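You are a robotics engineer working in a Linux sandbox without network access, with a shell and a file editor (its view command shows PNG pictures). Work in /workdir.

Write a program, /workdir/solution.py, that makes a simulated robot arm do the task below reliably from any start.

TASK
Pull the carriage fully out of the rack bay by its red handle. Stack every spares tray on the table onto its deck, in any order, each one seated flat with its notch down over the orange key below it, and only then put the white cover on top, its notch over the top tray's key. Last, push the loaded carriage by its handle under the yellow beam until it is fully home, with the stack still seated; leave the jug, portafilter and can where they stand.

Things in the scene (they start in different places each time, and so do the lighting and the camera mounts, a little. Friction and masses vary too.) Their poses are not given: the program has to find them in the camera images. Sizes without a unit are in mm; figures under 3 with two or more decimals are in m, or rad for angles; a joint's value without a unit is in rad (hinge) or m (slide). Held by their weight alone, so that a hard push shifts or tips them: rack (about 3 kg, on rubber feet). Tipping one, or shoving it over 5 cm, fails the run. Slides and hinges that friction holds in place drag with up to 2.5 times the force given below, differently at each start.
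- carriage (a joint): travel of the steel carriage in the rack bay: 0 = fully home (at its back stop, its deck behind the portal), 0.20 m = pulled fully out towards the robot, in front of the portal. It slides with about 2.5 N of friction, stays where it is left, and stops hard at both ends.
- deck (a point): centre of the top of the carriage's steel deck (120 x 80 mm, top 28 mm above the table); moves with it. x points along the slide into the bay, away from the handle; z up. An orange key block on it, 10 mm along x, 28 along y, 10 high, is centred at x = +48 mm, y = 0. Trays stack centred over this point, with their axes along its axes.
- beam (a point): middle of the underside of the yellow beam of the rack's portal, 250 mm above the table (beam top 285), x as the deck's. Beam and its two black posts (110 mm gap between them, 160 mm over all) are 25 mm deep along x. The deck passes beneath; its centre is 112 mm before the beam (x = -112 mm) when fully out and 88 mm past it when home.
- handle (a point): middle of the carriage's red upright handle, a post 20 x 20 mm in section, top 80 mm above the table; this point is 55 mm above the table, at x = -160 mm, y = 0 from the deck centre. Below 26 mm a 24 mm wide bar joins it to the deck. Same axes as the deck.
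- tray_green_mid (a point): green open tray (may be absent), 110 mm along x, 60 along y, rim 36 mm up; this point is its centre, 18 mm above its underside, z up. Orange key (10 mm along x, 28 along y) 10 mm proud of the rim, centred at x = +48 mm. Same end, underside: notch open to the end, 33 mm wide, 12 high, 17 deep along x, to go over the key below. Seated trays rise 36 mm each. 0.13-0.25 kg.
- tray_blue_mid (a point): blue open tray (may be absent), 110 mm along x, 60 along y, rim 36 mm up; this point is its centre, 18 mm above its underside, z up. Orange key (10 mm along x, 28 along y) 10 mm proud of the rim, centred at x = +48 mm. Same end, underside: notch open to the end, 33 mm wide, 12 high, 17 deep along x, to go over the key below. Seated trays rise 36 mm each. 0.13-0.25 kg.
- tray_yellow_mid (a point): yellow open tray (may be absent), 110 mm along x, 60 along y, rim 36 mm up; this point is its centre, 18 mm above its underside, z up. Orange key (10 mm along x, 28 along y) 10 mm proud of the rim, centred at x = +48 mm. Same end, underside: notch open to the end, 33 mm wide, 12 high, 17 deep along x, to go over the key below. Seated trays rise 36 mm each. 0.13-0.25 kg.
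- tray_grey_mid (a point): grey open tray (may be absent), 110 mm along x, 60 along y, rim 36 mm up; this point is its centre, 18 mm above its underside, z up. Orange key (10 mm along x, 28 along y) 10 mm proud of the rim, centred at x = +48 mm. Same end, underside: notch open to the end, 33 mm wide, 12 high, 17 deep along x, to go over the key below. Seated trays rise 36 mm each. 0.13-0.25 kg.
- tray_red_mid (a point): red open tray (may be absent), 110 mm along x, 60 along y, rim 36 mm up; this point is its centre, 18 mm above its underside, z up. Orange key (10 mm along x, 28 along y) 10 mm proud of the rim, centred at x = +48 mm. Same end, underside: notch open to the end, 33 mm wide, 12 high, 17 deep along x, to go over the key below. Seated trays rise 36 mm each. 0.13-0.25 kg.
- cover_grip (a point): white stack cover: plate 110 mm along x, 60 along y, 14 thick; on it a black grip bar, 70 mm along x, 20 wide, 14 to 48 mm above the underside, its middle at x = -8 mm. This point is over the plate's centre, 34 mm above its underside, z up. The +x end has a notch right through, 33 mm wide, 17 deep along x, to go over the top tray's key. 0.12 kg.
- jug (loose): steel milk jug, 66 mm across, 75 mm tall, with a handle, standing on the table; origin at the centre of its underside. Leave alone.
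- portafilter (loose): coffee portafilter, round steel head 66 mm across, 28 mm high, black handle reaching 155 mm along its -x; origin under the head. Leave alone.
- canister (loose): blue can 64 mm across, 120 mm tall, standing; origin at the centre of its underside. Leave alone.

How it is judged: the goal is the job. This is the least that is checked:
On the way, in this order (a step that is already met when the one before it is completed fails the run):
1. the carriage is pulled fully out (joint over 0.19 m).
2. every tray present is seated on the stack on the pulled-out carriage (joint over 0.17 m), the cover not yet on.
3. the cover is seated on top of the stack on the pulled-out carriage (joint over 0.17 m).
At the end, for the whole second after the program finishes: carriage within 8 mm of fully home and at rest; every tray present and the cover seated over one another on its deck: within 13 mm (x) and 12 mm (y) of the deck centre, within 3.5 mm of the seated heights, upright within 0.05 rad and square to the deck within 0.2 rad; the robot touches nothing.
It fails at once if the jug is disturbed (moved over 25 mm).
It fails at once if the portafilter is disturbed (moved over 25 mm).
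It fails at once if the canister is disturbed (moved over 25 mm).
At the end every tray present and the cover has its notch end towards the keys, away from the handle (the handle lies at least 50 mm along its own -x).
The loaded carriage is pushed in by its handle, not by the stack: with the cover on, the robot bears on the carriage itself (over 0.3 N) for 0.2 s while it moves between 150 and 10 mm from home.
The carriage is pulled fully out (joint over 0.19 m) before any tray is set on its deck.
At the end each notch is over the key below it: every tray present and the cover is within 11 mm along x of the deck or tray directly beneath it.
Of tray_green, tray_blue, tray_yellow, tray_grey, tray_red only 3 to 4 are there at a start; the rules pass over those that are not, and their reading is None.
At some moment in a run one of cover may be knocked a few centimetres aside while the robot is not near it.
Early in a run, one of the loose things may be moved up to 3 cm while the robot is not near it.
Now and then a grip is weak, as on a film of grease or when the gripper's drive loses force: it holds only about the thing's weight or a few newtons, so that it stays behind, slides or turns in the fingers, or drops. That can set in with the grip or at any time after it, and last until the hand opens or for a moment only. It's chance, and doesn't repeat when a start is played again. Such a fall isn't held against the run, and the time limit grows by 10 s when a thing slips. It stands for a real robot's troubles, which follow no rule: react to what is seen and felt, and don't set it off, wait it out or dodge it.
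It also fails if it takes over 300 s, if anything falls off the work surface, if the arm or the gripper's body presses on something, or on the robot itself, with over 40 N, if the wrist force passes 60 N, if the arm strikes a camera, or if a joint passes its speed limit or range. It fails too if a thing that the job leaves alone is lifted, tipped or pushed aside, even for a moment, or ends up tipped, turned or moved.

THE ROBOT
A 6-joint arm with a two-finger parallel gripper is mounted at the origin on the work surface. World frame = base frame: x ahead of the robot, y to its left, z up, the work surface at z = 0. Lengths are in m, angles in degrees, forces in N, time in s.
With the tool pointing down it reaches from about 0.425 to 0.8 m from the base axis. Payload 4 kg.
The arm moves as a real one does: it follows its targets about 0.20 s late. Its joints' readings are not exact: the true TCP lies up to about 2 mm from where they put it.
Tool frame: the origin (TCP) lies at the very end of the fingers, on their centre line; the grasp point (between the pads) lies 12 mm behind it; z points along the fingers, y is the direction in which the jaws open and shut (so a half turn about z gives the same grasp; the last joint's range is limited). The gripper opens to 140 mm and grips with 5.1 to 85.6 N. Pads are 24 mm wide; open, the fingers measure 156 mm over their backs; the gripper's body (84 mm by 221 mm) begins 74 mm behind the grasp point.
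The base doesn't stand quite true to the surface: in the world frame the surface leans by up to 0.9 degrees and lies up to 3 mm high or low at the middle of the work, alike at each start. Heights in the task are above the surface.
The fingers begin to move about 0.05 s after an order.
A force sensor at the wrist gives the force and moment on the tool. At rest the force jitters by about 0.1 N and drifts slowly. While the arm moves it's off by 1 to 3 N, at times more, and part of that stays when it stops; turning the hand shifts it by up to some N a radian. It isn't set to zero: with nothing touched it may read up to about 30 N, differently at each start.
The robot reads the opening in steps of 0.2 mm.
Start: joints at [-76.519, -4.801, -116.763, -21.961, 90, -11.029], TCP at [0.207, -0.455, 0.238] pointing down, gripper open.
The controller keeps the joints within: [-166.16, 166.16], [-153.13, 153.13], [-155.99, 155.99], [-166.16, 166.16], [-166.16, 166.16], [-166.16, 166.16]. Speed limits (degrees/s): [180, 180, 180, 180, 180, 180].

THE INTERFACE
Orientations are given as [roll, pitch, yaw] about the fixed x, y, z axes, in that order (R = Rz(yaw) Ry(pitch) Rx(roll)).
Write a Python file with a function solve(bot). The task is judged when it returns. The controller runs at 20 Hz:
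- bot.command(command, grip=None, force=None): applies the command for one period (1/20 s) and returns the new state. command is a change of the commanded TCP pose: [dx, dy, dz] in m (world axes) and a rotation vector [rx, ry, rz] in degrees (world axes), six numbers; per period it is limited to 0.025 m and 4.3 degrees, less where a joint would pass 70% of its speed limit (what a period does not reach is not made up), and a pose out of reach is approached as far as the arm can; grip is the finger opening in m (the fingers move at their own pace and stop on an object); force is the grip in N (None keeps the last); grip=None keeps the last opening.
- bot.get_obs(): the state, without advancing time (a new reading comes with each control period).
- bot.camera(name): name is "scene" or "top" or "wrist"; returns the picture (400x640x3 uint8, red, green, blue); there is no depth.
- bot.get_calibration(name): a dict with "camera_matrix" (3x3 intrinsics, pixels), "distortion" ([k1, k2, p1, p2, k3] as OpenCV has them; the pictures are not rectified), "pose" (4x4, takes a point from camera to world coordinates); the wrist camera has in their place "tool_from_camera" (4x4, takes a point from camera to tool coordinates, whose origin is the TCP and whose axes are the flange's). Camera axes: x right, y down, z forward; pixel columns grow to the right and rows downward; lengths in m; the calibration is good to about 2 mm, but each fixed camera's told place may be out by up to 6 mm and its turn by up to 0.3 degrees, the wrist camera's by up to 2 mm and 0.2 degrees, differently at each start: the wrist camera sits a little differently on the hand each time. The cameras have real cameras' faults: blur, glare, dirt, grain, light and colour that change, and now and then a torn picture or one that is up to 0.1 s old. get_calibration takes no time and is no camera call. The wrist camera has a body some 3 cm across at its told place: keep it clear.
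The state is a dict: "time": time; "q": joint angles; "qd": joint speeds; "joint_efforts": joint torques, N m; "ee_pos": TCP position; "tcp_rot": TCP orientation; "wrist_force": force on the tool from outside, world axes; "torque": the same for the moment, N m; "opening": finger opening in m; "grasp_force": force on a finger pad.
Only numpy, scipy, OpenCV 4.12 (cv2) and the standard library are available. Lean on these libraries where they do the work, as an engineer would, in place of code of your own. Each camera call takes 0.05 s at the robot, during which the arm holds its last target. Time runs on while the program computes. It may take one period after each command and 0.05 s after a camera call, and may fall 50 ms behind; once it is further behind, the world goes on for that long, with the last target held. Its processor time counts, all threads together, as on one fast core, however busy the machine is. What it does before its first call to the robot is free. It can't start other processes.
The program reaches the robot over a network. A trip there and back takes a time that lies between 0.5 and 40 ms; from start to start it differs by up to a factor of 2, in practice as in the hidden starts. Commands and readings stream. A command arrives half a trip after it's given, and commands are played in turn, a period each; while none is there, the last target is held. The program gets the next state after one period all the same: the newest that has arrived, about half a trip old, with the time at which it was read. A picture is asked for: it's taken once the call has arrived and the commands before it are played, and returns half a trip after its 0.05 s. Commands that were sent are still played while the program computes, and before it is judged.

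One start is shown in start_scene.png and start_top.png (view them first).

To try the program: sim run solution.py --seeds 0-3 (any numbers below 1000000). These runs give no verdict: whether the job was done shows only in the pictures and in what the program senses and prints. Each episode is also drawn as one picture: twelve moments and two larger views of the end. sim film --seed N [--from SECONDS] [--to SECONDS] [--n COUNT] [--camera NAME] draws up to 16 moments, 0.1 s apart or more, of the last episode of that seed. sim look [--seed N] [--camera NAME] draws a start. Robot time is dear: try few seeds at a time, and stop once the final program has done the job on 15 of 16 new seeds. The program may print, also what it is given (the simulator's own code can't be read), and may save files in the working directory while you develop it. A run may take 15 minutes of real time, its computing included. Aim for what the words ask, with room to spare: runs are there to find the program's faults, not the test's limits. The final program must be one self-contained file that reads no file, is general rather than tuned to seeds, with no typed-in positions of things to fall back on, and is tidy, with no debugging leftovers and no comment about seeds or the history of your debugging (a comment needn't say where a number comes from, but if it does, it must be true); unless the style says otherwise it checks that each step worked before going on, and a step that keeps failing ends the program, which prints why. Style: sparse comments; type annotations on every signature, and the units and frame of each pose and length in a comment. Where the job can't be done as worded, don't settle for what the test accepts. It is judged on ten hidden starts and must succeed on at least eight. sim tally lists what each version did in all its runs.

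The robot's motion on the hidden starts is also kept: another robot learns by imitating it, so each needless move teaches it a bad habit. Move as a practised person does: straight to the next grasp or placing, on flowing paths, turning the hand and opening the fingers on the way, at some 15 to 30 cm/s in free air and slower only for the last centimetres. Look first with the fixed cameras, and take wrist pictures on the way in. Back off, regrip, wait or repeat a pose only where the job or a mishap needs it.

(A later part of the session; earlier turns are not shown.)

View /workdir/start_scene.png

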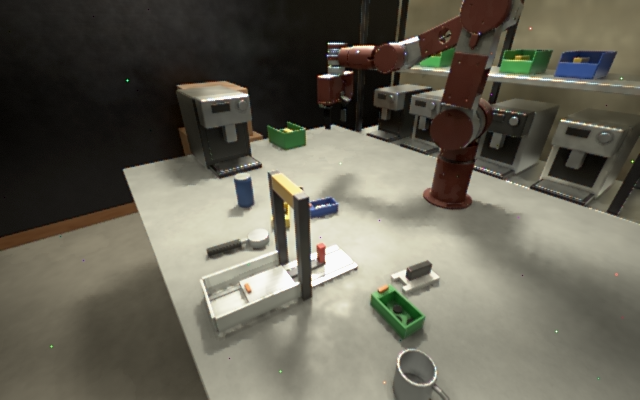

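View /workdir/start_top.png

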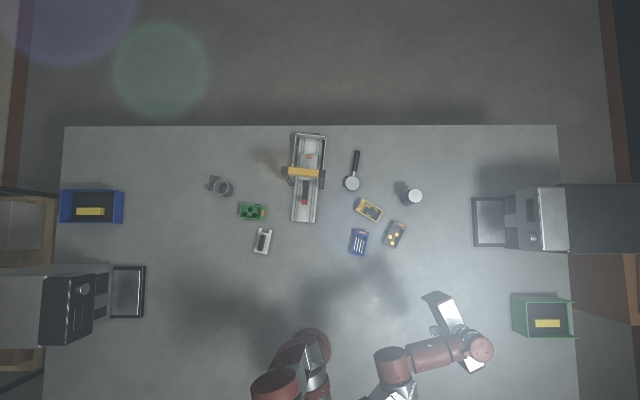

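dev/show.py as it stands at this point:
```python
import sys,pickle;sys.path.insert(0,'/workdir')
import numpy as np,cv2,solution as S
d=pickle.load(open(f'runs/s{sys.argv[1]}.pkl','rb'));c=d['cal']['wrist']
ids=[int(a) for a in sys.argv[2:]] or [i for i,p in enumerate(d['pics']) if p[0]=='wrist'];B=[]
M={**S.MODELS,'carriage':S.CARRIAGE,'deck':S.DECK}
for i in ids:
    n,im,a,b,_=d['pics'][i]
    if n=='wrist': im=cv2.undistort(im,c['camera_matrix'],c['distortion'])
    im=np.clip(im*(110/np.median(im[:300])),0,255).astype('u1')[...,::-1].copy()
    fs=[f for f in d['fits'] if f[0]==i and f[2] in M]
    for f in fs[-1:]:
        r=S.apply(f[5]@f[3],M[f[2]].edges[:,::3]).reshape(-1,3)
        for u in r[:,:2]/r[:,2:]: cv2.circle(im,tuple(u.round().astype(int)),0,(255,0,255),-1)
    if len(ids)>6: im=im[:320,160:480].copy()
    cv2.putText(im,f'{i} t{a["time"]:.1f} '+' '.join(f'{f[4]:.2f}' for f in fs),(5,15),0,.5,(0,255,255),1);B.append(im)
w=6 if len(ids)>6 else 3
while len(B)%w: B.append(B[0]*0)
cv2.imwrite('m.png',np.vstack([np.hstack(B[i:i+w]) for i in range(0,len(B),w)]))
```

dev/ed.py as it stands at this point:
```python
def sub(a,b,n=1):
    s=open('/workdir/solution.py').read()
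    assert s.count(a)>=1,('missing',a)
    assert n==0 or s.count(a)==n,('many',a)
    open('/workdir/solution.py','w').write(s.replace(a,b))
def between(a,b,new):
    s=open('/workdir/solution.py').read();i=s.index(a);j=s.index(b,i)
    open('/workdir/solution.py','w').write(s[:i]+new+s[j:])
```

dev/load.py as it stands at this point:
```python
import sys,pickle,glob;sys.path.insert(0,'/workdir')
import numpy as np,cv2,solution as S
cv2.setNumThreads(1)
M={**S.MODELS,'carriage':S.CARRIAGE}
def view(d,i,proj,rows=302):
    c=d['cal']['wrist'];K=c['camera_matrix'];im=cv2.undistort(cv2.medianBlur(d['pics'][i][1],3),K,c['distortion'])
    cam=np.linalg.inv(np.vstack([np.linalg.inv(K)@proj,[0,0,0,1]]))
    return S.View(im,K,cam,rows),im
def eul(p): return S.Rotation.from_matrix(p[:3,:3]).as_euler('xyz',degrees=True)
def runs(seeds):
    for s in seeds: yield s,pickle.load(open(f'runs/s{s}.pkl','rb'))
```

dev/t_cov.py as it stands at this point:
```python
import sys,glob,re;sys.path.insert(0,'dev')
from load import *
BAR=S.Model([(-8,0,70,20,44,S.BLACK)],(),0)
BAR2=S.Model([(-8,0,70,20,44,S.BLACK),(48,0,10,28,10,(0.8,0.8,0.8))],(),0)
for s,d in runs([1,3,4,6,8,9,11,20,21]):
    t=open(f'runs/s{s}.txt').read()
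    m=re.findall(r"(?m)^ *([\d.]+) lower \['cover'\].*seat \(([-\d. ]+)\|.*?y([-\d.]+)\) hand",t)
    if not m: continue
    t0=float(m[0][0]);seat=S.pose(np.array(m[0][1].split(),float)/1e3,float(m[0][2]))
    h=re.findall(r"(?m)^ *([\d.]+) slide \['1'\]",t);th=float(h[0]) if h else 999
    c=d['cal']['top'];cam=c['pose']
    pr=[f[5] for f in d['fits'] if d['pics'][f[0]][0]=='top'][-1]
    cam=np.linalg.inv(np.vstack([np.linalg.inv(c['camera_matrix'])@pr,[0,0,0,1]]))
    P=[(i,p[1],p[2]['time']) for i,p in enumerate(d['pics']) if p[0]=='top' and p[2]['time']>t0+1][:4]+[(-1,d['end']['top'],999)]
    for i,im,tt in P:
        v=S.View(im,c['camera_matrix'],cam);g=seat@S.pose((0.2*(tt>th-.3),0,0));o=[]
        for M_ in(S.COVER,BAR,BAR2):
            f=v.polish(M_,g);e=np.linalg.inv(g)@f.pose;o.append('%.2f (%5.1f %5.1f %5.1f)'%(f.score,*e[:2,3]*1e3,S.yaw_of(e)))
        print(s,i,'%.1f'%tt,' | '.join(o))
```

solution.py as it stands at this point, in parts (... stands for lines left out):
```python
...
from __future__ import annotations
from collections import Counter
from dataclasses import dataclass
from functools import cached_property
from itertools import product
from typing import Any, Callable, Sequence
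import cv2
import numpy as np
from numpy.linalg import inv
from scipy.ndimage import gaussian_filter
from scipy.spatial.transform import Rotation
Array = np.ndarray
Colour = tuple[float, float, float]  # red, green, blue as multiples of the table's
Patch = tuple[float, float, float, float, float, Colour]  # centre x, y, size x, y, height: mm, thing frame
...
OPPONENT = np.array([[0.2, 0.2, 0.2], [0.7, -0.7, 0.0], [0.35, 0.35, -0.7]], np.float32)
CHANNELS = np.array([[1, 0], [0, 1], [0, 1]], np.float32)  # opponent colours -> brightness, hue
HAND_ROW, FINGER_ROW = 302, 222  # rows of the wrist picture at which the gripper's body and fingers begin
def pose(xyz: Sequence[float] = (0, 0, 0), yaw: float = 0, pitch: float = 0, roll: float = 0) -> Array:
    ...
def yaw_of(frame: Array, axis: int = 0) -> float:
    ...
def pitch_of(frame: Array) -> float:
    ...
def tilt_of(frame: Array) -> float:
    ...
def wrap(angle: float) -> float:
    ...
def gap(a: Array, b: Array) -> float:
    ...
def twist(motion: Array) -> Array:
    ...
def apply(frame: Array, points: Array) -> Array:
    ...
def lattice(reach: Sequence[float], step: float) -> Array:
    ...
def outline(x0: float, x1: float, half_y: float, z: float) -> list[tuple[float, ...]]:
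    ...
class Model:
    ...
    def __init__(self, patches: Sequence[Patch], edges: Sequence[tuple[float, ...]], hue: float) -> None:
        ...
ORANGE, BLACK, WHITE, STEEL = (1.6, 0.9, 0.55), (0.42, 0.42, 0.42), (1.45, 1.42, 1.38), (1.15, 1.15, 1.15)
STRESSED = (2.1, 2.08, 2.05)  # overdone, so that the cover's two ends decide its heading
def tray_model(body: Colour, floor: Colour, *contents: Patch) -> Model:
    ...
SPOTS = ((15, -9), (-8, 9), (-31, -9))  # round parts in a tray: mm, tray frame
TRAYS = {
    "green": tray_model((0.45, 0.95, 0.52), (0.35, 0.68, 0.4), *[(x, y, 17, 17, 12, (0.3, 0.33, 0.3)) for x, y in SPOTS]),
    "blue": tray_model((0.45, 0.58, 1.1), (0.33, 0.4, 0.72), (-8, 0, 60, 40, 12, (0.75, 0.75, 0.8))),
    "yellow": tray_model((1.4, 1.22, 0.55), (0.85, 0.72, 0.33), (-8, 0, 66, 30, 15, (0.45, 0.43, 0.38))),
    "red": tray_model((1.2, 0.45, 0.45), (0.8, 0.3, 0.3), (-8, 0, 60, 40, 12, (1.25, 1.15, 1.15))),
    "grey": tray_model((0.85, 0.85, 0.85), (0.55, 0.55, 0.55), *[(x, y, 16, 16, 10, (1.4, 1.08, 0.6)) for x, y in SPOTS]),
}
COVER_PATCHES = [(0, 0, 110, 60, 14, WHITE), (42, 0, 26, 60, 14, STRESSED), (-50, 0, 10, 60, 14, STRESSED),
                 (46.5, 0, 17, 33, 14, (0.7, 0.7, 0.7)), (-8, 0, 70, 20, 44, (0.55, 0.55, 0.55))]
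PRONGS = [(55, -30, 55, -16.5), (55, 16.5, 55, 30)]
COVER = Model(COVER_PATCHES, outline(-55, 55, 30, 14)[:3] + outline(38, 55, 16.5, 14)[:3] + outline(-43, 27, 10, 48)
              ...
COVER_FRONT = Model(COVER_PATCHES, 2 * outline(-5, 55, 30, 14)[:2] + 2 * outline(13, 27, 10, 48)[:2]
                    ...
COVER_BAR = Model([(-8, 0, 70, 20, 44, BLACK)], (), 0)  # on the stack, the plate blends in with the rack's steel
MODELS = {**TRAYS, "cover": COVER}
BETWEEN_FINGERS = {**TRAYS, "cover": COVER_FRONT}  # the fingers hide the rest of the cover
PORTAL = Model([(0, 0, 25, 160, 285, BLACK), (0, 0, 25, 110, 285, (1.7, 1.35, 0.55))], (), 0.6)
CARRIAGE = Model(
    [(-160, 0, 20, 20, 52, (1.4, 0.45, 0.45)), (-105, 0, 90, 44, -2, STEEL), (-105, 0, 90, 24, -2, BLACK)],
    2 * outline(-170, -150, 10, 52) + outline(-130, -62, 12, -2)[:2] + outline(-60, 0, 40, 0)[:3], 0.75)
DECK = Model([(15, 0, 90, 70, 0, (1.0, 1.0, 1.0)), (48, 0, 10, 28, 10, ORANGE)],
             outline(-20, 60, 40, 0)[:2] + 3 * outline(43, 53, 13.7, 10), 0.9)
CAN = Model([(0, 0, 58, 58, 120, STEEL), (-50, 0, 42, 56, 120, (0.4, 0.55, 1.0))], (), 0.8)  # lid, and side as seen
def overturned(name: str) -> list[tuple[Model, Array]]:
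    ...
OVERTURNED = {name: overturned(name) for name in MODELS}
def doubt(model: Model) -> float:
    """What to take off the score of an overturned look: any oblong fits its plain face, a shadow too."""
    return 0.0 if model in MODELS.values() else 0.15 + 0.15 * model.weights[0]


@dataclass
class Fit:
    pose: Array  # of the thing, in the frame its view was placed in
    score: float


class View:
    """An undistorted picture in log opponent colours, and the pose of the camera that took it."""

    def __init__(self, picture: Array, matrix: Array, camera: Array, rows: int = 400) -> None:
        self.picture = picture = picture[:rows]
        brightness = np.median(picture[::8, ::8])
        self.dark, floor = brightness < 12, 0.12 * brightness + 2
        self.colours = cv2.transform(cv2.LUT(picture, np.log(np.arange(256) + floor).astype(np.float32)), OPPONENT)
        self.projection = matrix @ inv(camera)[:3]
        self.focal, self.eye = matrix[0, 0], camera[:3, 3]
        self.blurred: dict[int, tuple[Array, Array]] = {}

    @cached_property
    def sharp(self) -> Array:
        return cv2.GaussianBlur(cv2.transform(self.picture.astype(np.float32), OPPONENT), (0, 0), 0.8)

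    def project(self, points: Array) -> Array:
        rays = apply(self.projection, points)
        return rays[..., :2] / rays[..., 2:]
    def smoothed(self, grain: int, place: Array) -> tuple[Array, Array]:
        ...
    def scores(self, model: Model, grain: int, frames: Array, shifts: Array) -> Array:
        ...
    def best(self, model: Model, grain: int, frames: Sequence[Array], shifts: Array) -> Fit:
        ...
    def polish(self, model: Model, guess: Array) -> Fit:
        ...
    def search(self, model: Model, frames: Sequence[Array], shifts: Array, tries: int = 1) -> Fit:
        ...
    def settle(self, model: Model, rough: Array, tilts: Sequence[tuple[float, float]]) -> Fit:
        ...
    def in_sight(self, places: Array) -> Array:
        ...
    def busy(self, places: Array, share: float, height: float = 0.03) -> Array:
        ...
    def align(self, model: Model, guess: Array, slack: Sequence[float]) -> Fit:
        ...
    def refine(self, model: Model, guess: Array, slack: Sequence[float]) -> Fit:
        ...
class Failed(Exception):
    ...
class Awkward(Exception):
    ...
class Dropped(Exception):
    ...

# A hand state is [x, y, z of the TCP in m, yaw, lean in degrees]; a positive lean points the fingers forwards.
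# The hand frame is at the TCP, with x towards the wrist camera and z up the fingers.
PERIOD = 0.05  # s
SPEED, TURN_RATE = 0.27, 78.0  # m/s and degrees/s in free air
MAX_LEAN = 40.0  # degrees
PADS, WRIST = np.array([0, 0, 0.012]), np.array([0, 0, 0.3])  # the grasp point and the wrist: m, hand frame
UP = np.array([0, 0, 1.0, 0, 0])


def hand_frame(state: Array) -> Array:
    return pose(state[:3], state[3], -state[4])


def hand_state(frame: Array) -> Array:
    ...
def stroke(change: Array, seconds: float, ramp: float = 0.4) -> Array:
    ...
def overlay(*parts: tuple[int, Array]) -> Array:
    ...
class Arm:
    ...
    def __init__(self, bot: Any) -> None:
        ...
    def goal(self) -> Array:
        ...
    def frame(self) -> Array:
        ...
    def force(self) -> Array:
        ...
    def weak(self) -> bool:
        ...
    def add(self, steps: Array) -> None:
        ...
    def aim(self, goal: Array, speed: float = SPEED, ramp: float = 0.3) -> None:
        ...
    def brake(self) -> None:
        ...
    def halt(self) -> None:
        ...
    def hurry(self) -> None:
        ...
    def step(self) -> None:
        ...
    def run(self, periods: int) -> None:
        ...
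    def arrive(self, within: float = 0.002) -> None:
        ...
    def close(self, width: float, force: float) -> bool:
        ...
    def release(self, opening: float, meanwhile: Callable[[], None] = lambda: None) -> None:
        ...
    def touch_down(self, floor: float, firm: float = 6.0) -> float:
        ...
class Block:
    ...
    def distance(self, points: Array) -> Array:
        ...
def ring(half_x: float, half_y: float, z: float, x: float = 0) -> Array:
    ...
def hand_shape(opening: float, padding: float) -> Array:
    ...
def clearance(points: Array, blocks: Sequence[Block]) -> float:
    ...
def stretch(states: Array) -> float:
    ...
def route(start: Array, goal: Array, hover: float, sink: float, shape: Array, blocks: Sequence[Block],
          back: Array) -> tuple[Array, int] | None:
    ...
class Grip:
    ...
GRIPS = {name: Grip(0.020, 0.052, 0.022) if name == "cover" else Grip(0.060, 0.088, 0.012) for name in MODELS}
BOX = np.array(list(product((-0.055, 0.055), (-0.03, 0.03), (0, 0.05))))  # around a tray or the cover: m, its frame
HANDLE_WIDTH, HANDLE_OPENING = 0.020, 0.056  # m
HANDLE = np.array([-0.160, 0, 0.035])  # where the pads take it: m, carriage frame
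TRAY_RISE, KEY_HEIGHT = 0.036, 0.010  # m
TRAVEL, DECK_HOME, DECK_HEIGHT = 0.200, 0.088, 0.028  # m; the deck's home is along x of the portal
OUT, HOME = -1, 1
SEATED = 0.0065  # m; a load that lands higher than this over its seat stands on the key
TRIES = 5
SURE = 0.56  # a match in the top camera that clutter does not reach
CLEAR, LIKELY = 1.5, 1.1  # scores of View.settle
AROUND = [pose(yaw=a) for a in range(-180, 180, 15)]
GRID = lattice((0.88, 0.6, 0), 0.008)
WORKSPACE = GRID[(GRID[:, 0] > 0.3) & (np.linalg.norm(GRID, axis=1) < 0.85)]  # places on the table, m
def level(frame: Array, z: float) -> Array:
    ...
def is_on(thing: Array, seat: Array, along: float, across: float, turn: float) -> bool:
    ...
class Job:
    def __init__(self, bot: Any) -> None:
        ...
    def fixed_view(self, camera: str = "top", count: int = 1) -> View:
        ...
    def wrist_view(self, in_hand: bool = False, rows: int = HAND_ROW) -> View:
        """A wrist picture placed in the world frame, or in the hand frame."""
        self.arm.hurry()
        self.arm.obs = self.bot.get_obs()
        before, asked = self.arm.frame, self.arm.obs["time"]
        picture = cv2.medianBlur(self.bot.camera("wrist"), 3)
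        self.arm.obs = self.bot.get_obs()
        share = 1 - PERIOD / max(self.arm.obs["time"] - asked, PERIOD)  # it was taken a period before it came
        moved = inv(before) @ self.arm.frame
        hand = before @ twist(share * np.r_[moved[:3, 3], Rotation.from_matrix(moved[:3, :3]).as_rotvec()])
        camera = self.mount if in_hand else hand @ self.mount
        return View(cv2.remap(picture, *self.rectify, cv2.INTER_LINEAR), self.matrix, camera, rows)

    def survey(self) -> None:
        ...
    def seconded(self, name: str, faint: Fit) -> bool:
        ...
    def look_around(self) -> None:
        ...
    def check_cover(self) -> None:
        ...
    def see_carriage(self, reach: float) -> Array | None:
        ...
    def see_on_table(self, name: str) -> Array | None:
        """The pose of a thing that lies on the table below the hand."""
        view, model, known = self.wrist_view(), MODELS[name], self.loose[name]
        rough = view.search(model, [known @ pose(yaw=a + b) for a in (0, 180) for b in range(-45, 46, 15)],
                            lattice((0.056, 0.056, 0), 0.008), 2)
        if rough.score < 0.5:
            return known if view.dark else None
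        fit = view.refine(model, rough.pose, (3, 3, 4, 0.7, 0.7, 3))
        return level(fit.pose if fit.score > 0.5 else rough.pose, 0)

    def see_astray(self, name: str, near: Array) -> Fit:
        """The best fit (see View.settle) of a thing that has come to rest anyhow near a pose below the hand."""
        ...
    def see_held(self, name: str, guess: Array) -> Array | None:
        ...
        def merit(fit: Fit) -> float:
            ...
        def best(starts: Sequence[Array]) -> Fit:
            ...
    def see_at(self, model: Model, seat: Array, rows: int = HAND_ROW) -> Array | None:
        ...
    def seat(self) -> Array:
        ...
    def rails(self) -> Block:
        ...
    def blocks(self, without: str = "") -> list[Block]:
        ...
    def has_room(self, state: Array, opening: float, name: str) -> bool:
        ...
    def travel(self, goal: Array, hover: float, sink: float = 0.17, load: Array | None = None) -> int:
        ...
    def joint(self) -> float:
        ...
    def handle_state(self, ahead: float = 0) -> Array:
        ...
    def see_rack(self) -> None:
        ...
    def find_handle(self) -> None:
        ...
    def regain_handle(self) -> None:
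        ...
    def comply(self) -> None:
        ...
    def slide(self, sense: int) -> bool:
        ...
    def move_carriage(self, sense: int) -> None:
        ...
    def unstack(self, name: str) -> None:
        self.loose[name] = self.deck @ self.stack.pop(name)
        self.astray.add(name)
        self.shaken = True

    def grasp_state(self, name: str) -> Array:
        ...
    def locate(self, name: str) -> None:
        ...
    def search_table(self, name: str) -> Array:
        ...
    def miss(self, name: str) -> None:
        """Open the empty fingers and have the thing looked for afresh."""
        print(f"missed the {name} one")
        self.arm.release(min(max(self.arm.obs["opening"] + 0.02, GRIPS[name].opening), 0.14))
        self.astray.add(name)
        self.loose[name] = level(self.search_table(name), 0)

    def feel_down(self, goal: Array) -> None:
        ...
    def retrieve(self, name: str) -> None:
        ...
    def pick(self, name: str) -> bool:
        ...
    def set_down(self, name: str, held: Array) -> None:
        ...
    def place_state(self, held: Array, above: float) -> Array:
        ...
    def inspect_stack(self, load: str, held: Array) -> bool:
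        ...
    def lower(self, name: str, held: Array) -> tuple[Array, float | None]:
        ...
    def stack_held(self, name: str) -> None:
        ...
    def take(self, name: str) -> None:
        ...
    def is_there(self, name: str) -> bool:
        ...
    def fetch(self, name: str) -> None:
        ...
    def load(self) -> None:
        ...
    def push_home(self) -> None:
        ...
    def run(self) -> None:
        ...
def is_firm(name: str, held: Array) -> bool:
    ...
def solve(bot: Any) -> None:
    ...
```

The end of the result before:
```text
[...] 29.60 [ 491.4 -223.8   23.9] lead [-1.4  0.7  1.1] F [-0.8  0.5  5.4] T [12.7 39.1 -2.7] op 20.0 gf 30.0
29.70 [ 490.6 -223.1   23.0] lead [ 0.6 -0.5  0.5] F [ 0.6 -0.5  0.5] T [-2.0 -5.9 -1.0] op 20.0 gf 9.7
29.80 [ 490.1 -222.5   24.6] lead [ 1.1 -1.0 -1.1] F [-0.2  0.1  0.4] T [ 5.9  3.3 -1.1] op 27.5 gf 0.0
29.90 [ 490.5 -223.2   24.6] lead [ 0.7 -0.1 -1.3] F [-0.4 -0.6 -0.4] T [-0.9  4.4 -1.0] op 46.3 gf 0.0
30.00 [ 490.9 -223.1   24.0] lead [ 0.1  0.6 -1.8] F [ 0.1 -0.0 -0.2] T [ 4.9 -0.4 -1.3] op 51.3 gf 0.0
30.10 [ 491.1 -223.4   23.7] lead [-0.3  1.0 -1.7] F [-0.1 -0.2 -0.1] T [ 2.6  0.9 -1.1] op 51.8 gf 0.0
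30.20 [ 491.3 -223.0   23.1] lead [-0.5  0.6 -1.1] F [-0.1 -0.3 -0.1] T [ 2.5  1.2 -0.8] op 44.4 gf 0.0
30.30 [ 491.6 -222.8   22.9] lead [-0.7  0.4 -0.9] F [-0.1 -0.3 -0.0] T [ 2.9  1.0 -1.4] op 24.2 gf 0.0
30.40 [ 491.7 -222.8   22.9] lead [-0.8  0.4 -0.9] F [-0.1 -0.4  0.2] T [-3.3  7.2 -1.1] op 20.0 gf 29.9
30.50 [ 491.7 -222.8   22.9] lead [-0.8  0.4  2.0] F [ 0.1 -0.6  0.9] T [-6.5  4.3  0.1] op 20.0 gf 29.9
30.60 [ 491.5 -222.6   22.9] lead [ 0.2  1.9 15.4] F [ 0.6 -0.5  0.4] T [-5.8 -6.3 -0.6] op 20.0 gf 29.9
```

```bash
cd /workdir && awk '$1>25.9 && $1<34' runs/s32.txt | cut -c1-150; python3 dev/show.py 32 16 19 20 23 24 25
```

View /workdir/m.png

```text
 25.96 lower ['blue'] -> (-0.9 0.0 -13.5 | r-0.1 p0.5 y0.14), -0.0003 seat (591.0 5.5 100.3 | r0.0 p0.0 y-2.90) hand (593.3 5.4 113.5 | r-0.0 p-0.2 y-
 26.01     pic16 search ['cover'] [0.76] (472.1 230.7 0.0 | r0.0 p0.0 y-80.30) 0.016s
 26.01     pic16 search ['can'] [0.81] (673.1 -426.3 0.0 | r0.0 p0.0 y-69.80) 0.004s
 26.01 look_around [] -> None
 26.15     pic17 search ['blue'] [0.65] (593.0 5.5 100.3 | r0.0 p0.0 y-2.90) 0.004s
 26.15     pic17 refine ['blue'] [0.84] (593.0 5.4 100.4 | r-0.2 p0.2 y-2.73) 0.015s
 26.15     pic17 refine ['blue'] [0.84] (593.0 5.4 100.3 | r-0.2 p0.1 y-2.73) 0.008s
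 26.15 see_at [] -> (593.0 5.4 100.4 | r-0.2 p0.2 y-2.73)
 26.15 stack_held ['blue'] -> None
 26.15 take ['blue'] -> None
 26.15 fetch ['blue'] -> None
 26.15 travel [] -> 31
 27.93     pic18 search ['cover'] [0.51] (532.1 294.7 0.0 | r0.0 p0.0 y68.40) 0.016s
 27.93     pic18 refine ['cover'] [0.40] (533.6 292.5 3.0 | r-0.3 p-1.1 y63.01) 0.016s
 27.93 see_on_table ['cover'] -> (532.1 294.7 0.0 | r0.0 p0.0 y68.40)
 27.93 travel [] -> 50
 30.57     pic19 search ['cover'] [0.53] (500.1 230.7 0.0 | r0.0 p0.0 y-116.90) 0.016s
 30.57     pic19 refine ['cover'] [0.62] (492.8 230.9 4.1 | r-0.2 p0.0 y-116.46) 0.012s
 30.57 see_on_table ['cover'] -> (492.8 230.9 0.0 | r0.0 p0.0 y-116.46)
 30.57 travel [] -> 59
 33.65     pic20 search ['cover'] [0.51] (556.8 242.9 0.0 | r0.0 p0.0 y37.54) 0.019s
 33.65     pic20 refine ['cover'] [0.41] (552.5 242.3 -0.7 | r1.1 p-1.5 y34.32) 0.012s
 33.65 see_on_table ['cover'] -> (556.8 242.9 0.0 | r0.0 p0.0 y37.54)
 33.65 pick ['cover'] -> False
 33.65 PRINT missed the cover one
 33.93 travel [] -> 39
```

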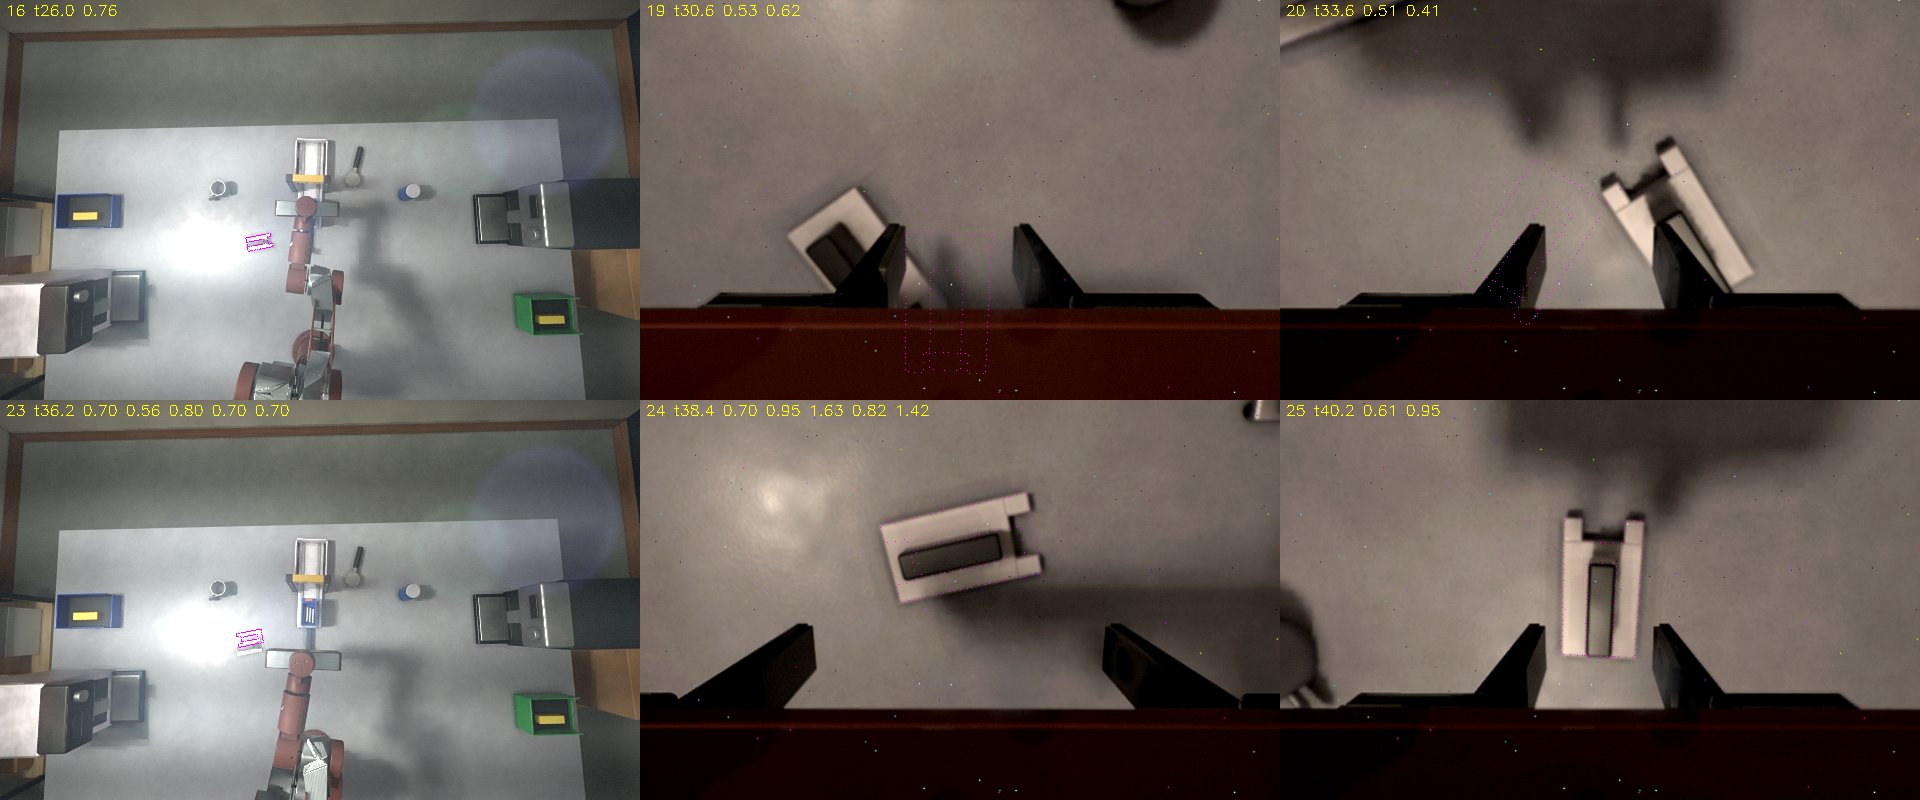

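```bash
cd /workdir && cat > dev/e14.py <<'E'
import sys;sys.path.insert(0,'dev')
from ed import *
sub('''    @cached_property
    def sharp(''','''    def ignore(self, corners: Array) -> None:
        """Give the table's colour to what a convex body (corners in m) hides."""
        table = np.median(self.colours[::16, ::16], (0, 1))
        cv2.fillConvexPoly(self.colours, cv2.convexHull(self.project(corners).round().astype(np.int32)), table.tolist())

    @cached_property
    def sharp(''')
sub('''        camera = self.mount if in_hand else hand @ self.mount
        return View(cv2.remap(picture, *self.rectify, cv2.INTER_LINEAR), self.matrix, camera, rows)
''','''        hand = np.eye(4) if in_hand else hand
        view = View(cv2.remap(picture, *self.rectify, cv2.INTER_LINEAR), self.matrix, hand @ self.mount, rows)
        for side in (1, -1):
            view.ignore(apply(hand, (FINGER + (0, self.arm.obs["opening"] / 2, 0)) * (1, side, 1)))
        return view
''')
sub('''UP = np.array''','''FINGER = np.array([(x, y, z) for z, thick in ((-0.001, 0.009), (0.086, 0.018))  # m from the left pad's tip, hand axes
                   for x in (-0.014, 0.014) for y in (-0.001, thick)])
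UP = np.array''')
sub('''        if rough.score < 0.5:
            return known if view.dark else None
        fit = view.refine(model, rough.pose, (3, 3, 4, 0.7, 0.7, 3))
''','''        fit = view.refine(model, rough.pose, (3, 3, 4, 0.7, 0.7, 3))
        as_expected = is_on(rough.pose, level(known, 0), 0.015, 0.015, 10)
        if rough.score < 0.45 or (rough.score + fit.score < LIKELY + 0.1 and not as_expected):
            return known if view.dark else None
''')
sub('''        self.astray.add(name)
        self.loose[name] = level(self.search_table(name), 0)
''','''        if name in self.astray:  # the wrist camera has been misled
            self.loose[name] = level(self.search_table(name), 0)
        self.astray.add(name)
''')
E
python3 dev/e14.py && cat > dev/t_mask.py <<'E'
import sys,glob;sys.path.insert(0,'dev')
from load import *
class J(S.Job):
    def __init__(s): pass
    def wrist_view(s,**k): return s.v
def mview(d,i,proj):
    v,im=view(d,i,proj);K=d['cal']['wrist']['camera_matrix'];cam=np.linalg.inv(np.vstack([np.linalg.inv(K)@proj,[0,0,0,1]]));hand=cam@np.linalg.inv(d['pics'][i][4]);H=[]
    for side in(1,-1):
        c=S.apply(hand,(S.FINGER+(0,d['pics'][i][3]['opening']/2,0))*(1,side,1));v.ignore(c);H.append(cv2.convexHull(v.project(c).round().astype('i4')))
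    return v,im,H
if __name__=='__main__':
  B=[]
  for s,d in runs([32,31,33,30,22,20,11,4,6,9]):
    t=open(f'runs/s{s}.txt').read().split('\n');import re
    for k,l in enumerate(t):
        m=re.search(r"see_on_table \['(\w+)",l)
        if not m: continue
        i=int(re.search(r'pic(\d+)',t[k-1])[1]);f=[f for f in d['fits'] if f[0]==i][0];v,im,H=mview(d,i,f[5]);n=m[1]
        known=f[3] if (s,i) not in((32,18),(32,19),(32,20)) else S.pose((.472,.231,0),-80)
        r=v.search(S.MODELS[n],[known@S.pose(yaw=a+b) for a in(0,180) for b in range(-45,46,15)],S.lattice((.056,.056,0),.008),2);e=v.refine(S.MODELS[n],r.pose,(3,3,4,.7,.7,3))
        print(s,i,n,'old %.2f new %.2f e %.2f'%(f[4],r.score,e.score),(r.pose[:2,3]*1e3).round(),round(S.yaw_of(r.pose)),'MOVED' if S.gap(r.pose,f[3])>.005 else '')
        if s==32 and i in(18,19,24,25,6,14) or (s,i) in((31,10),(33,6)):
            im=np.clip(im*(110/np.median(im[:300])),0,255).astype('u1')[...,::-1].copy();cv2.polylines(im,H,True,(0,255,255));B.append(im)
  B=B[:6];cv2.imwrite('m.png',np.vstack([np.hstack(B[:3]),np.hstack(B[3:6])]))
E
python3 dev/t_mask.py
```

View /workdir/m.png

```text
32 6 yellow old 0.81 new 0.81 e 0.93 [ 503. -381.] -22 
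32 10 green old 0.87 new 0.87 e 0.98 [500. 375.] 75 
32 14 blue old 0.88 new 0.88 e 0.88 [ 612. -260.] 22 
32 18 cover old 0.51 new 0.54 e 0.50 [456. 252.] 99 MOVED
32 19 cover old 0.53 new 0.54 e 0.57 [499. 233.] -109 
32 20 cover old 0.51 new 0.48 e 0.50 [456. 238.] -81 MOVED
32 25 cover old 0.61 new 0.61 e 0.95 [453. 276.] -80 
31 6 grey old 0.75 new 0.76 e 0.57 [485. 379.] 91 
31 10 blue old 0.85 new 0.85 e 0.79 [452. 207.] 48 
31 14 yellow old 0.72 new 0.72 e 0.91 [598. 252.] -49 
31 18 red old 0.78 new 0.78 e 0.88 [ 603. -245.] 37 
31 24 cover old 0.74 new 0.74 e 0.87 [ 504. -375.] 45 
33 6 yellow old 0.84 new 0.84 e 0.90 [487. 367.] 68 
33 10 red old 0.90 new 0.90 e 0.86 [601. 248.] 98 
33 14 grey old 0.68 new 0.68 e 0.79 [ 591. -238.] -23 
33 18 cover old 0.80 new 0.80 e 0.92 [ 490. -222.] -72 
30 6 yellow old 0.81 new 0.81 e 0.88 [ 481. -365.] 26 
30 10 blue old 0.86 new 0.86 e 0.98 [602. 246.] 91 
30 12 blue old 0.87 new 0.87 e 0.98 [597. 244.] 90 
30 16 red old 0.88 new 0.88 e 0.84 [ 468. -213.] -15 
30 20 cover old 0.77 new 0.77 e 0.92 [450. 234.] -63 
22 7 red old 0.80 new 0.80 e 0.93 [486. 370.] 38 
22 14 grey old 0.75 new 0.75 e 0.71 [470. 225.] -25 
22 22 blue old 0.67 new 0.67 e 0.84 [ 594. -260.] -5 
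22 27 green old 0.69 new 0.69 e 0.90 [ 442. -206.] -104 
22 33 green old 0.68 new 0.68 e 0.88 [ 456. -214.] 169 
22 39 cover old 0.75 new 0.75 e 0.79 [602. 254.] 68 
20 7 grey old 0.67 new 0.67 e 0.66 [ 472. -384.] -7 
20 8 grey old 0.59 new 0.59 e 0.74 [ 474. -385.] -7 
20 16 yellow old 0.72 new 0.72 e 0.90 [ 448. -222.] 72 
20 37 yellow old 0.71 new 0.71 e 0.90 [ 446. -221.] 71 
20 48 yellow old 0.71 new 0.71 e 0.83 [ 452. -221.] 72 
20 52 red old 0.82 new 0.82 e 0.97 [600. 255.] 46 
20 57 cover old 0.78 new 0.78 e 0.92 [480. 364.] 97 
11 7 blue old 0.90 new 0.90 e 0.88 [486. 367.] 38 
11 12 green old 0.87 new 0.87 e 0.90 [ 596. -250.] 104 
11 17 yellow old 0.80 new 0.80 e 0.71 [ 461. -207.] 38 
11 22 red old 0.88 new 0.88 e 0.86 [472. 206.] -34 
11 27 cover old 0.79 new 0.80 e 0.79 [589. 277.] 83 
11 28 cover old 0.76 new 0.76 e 0.92 [590. 277.] 85
```

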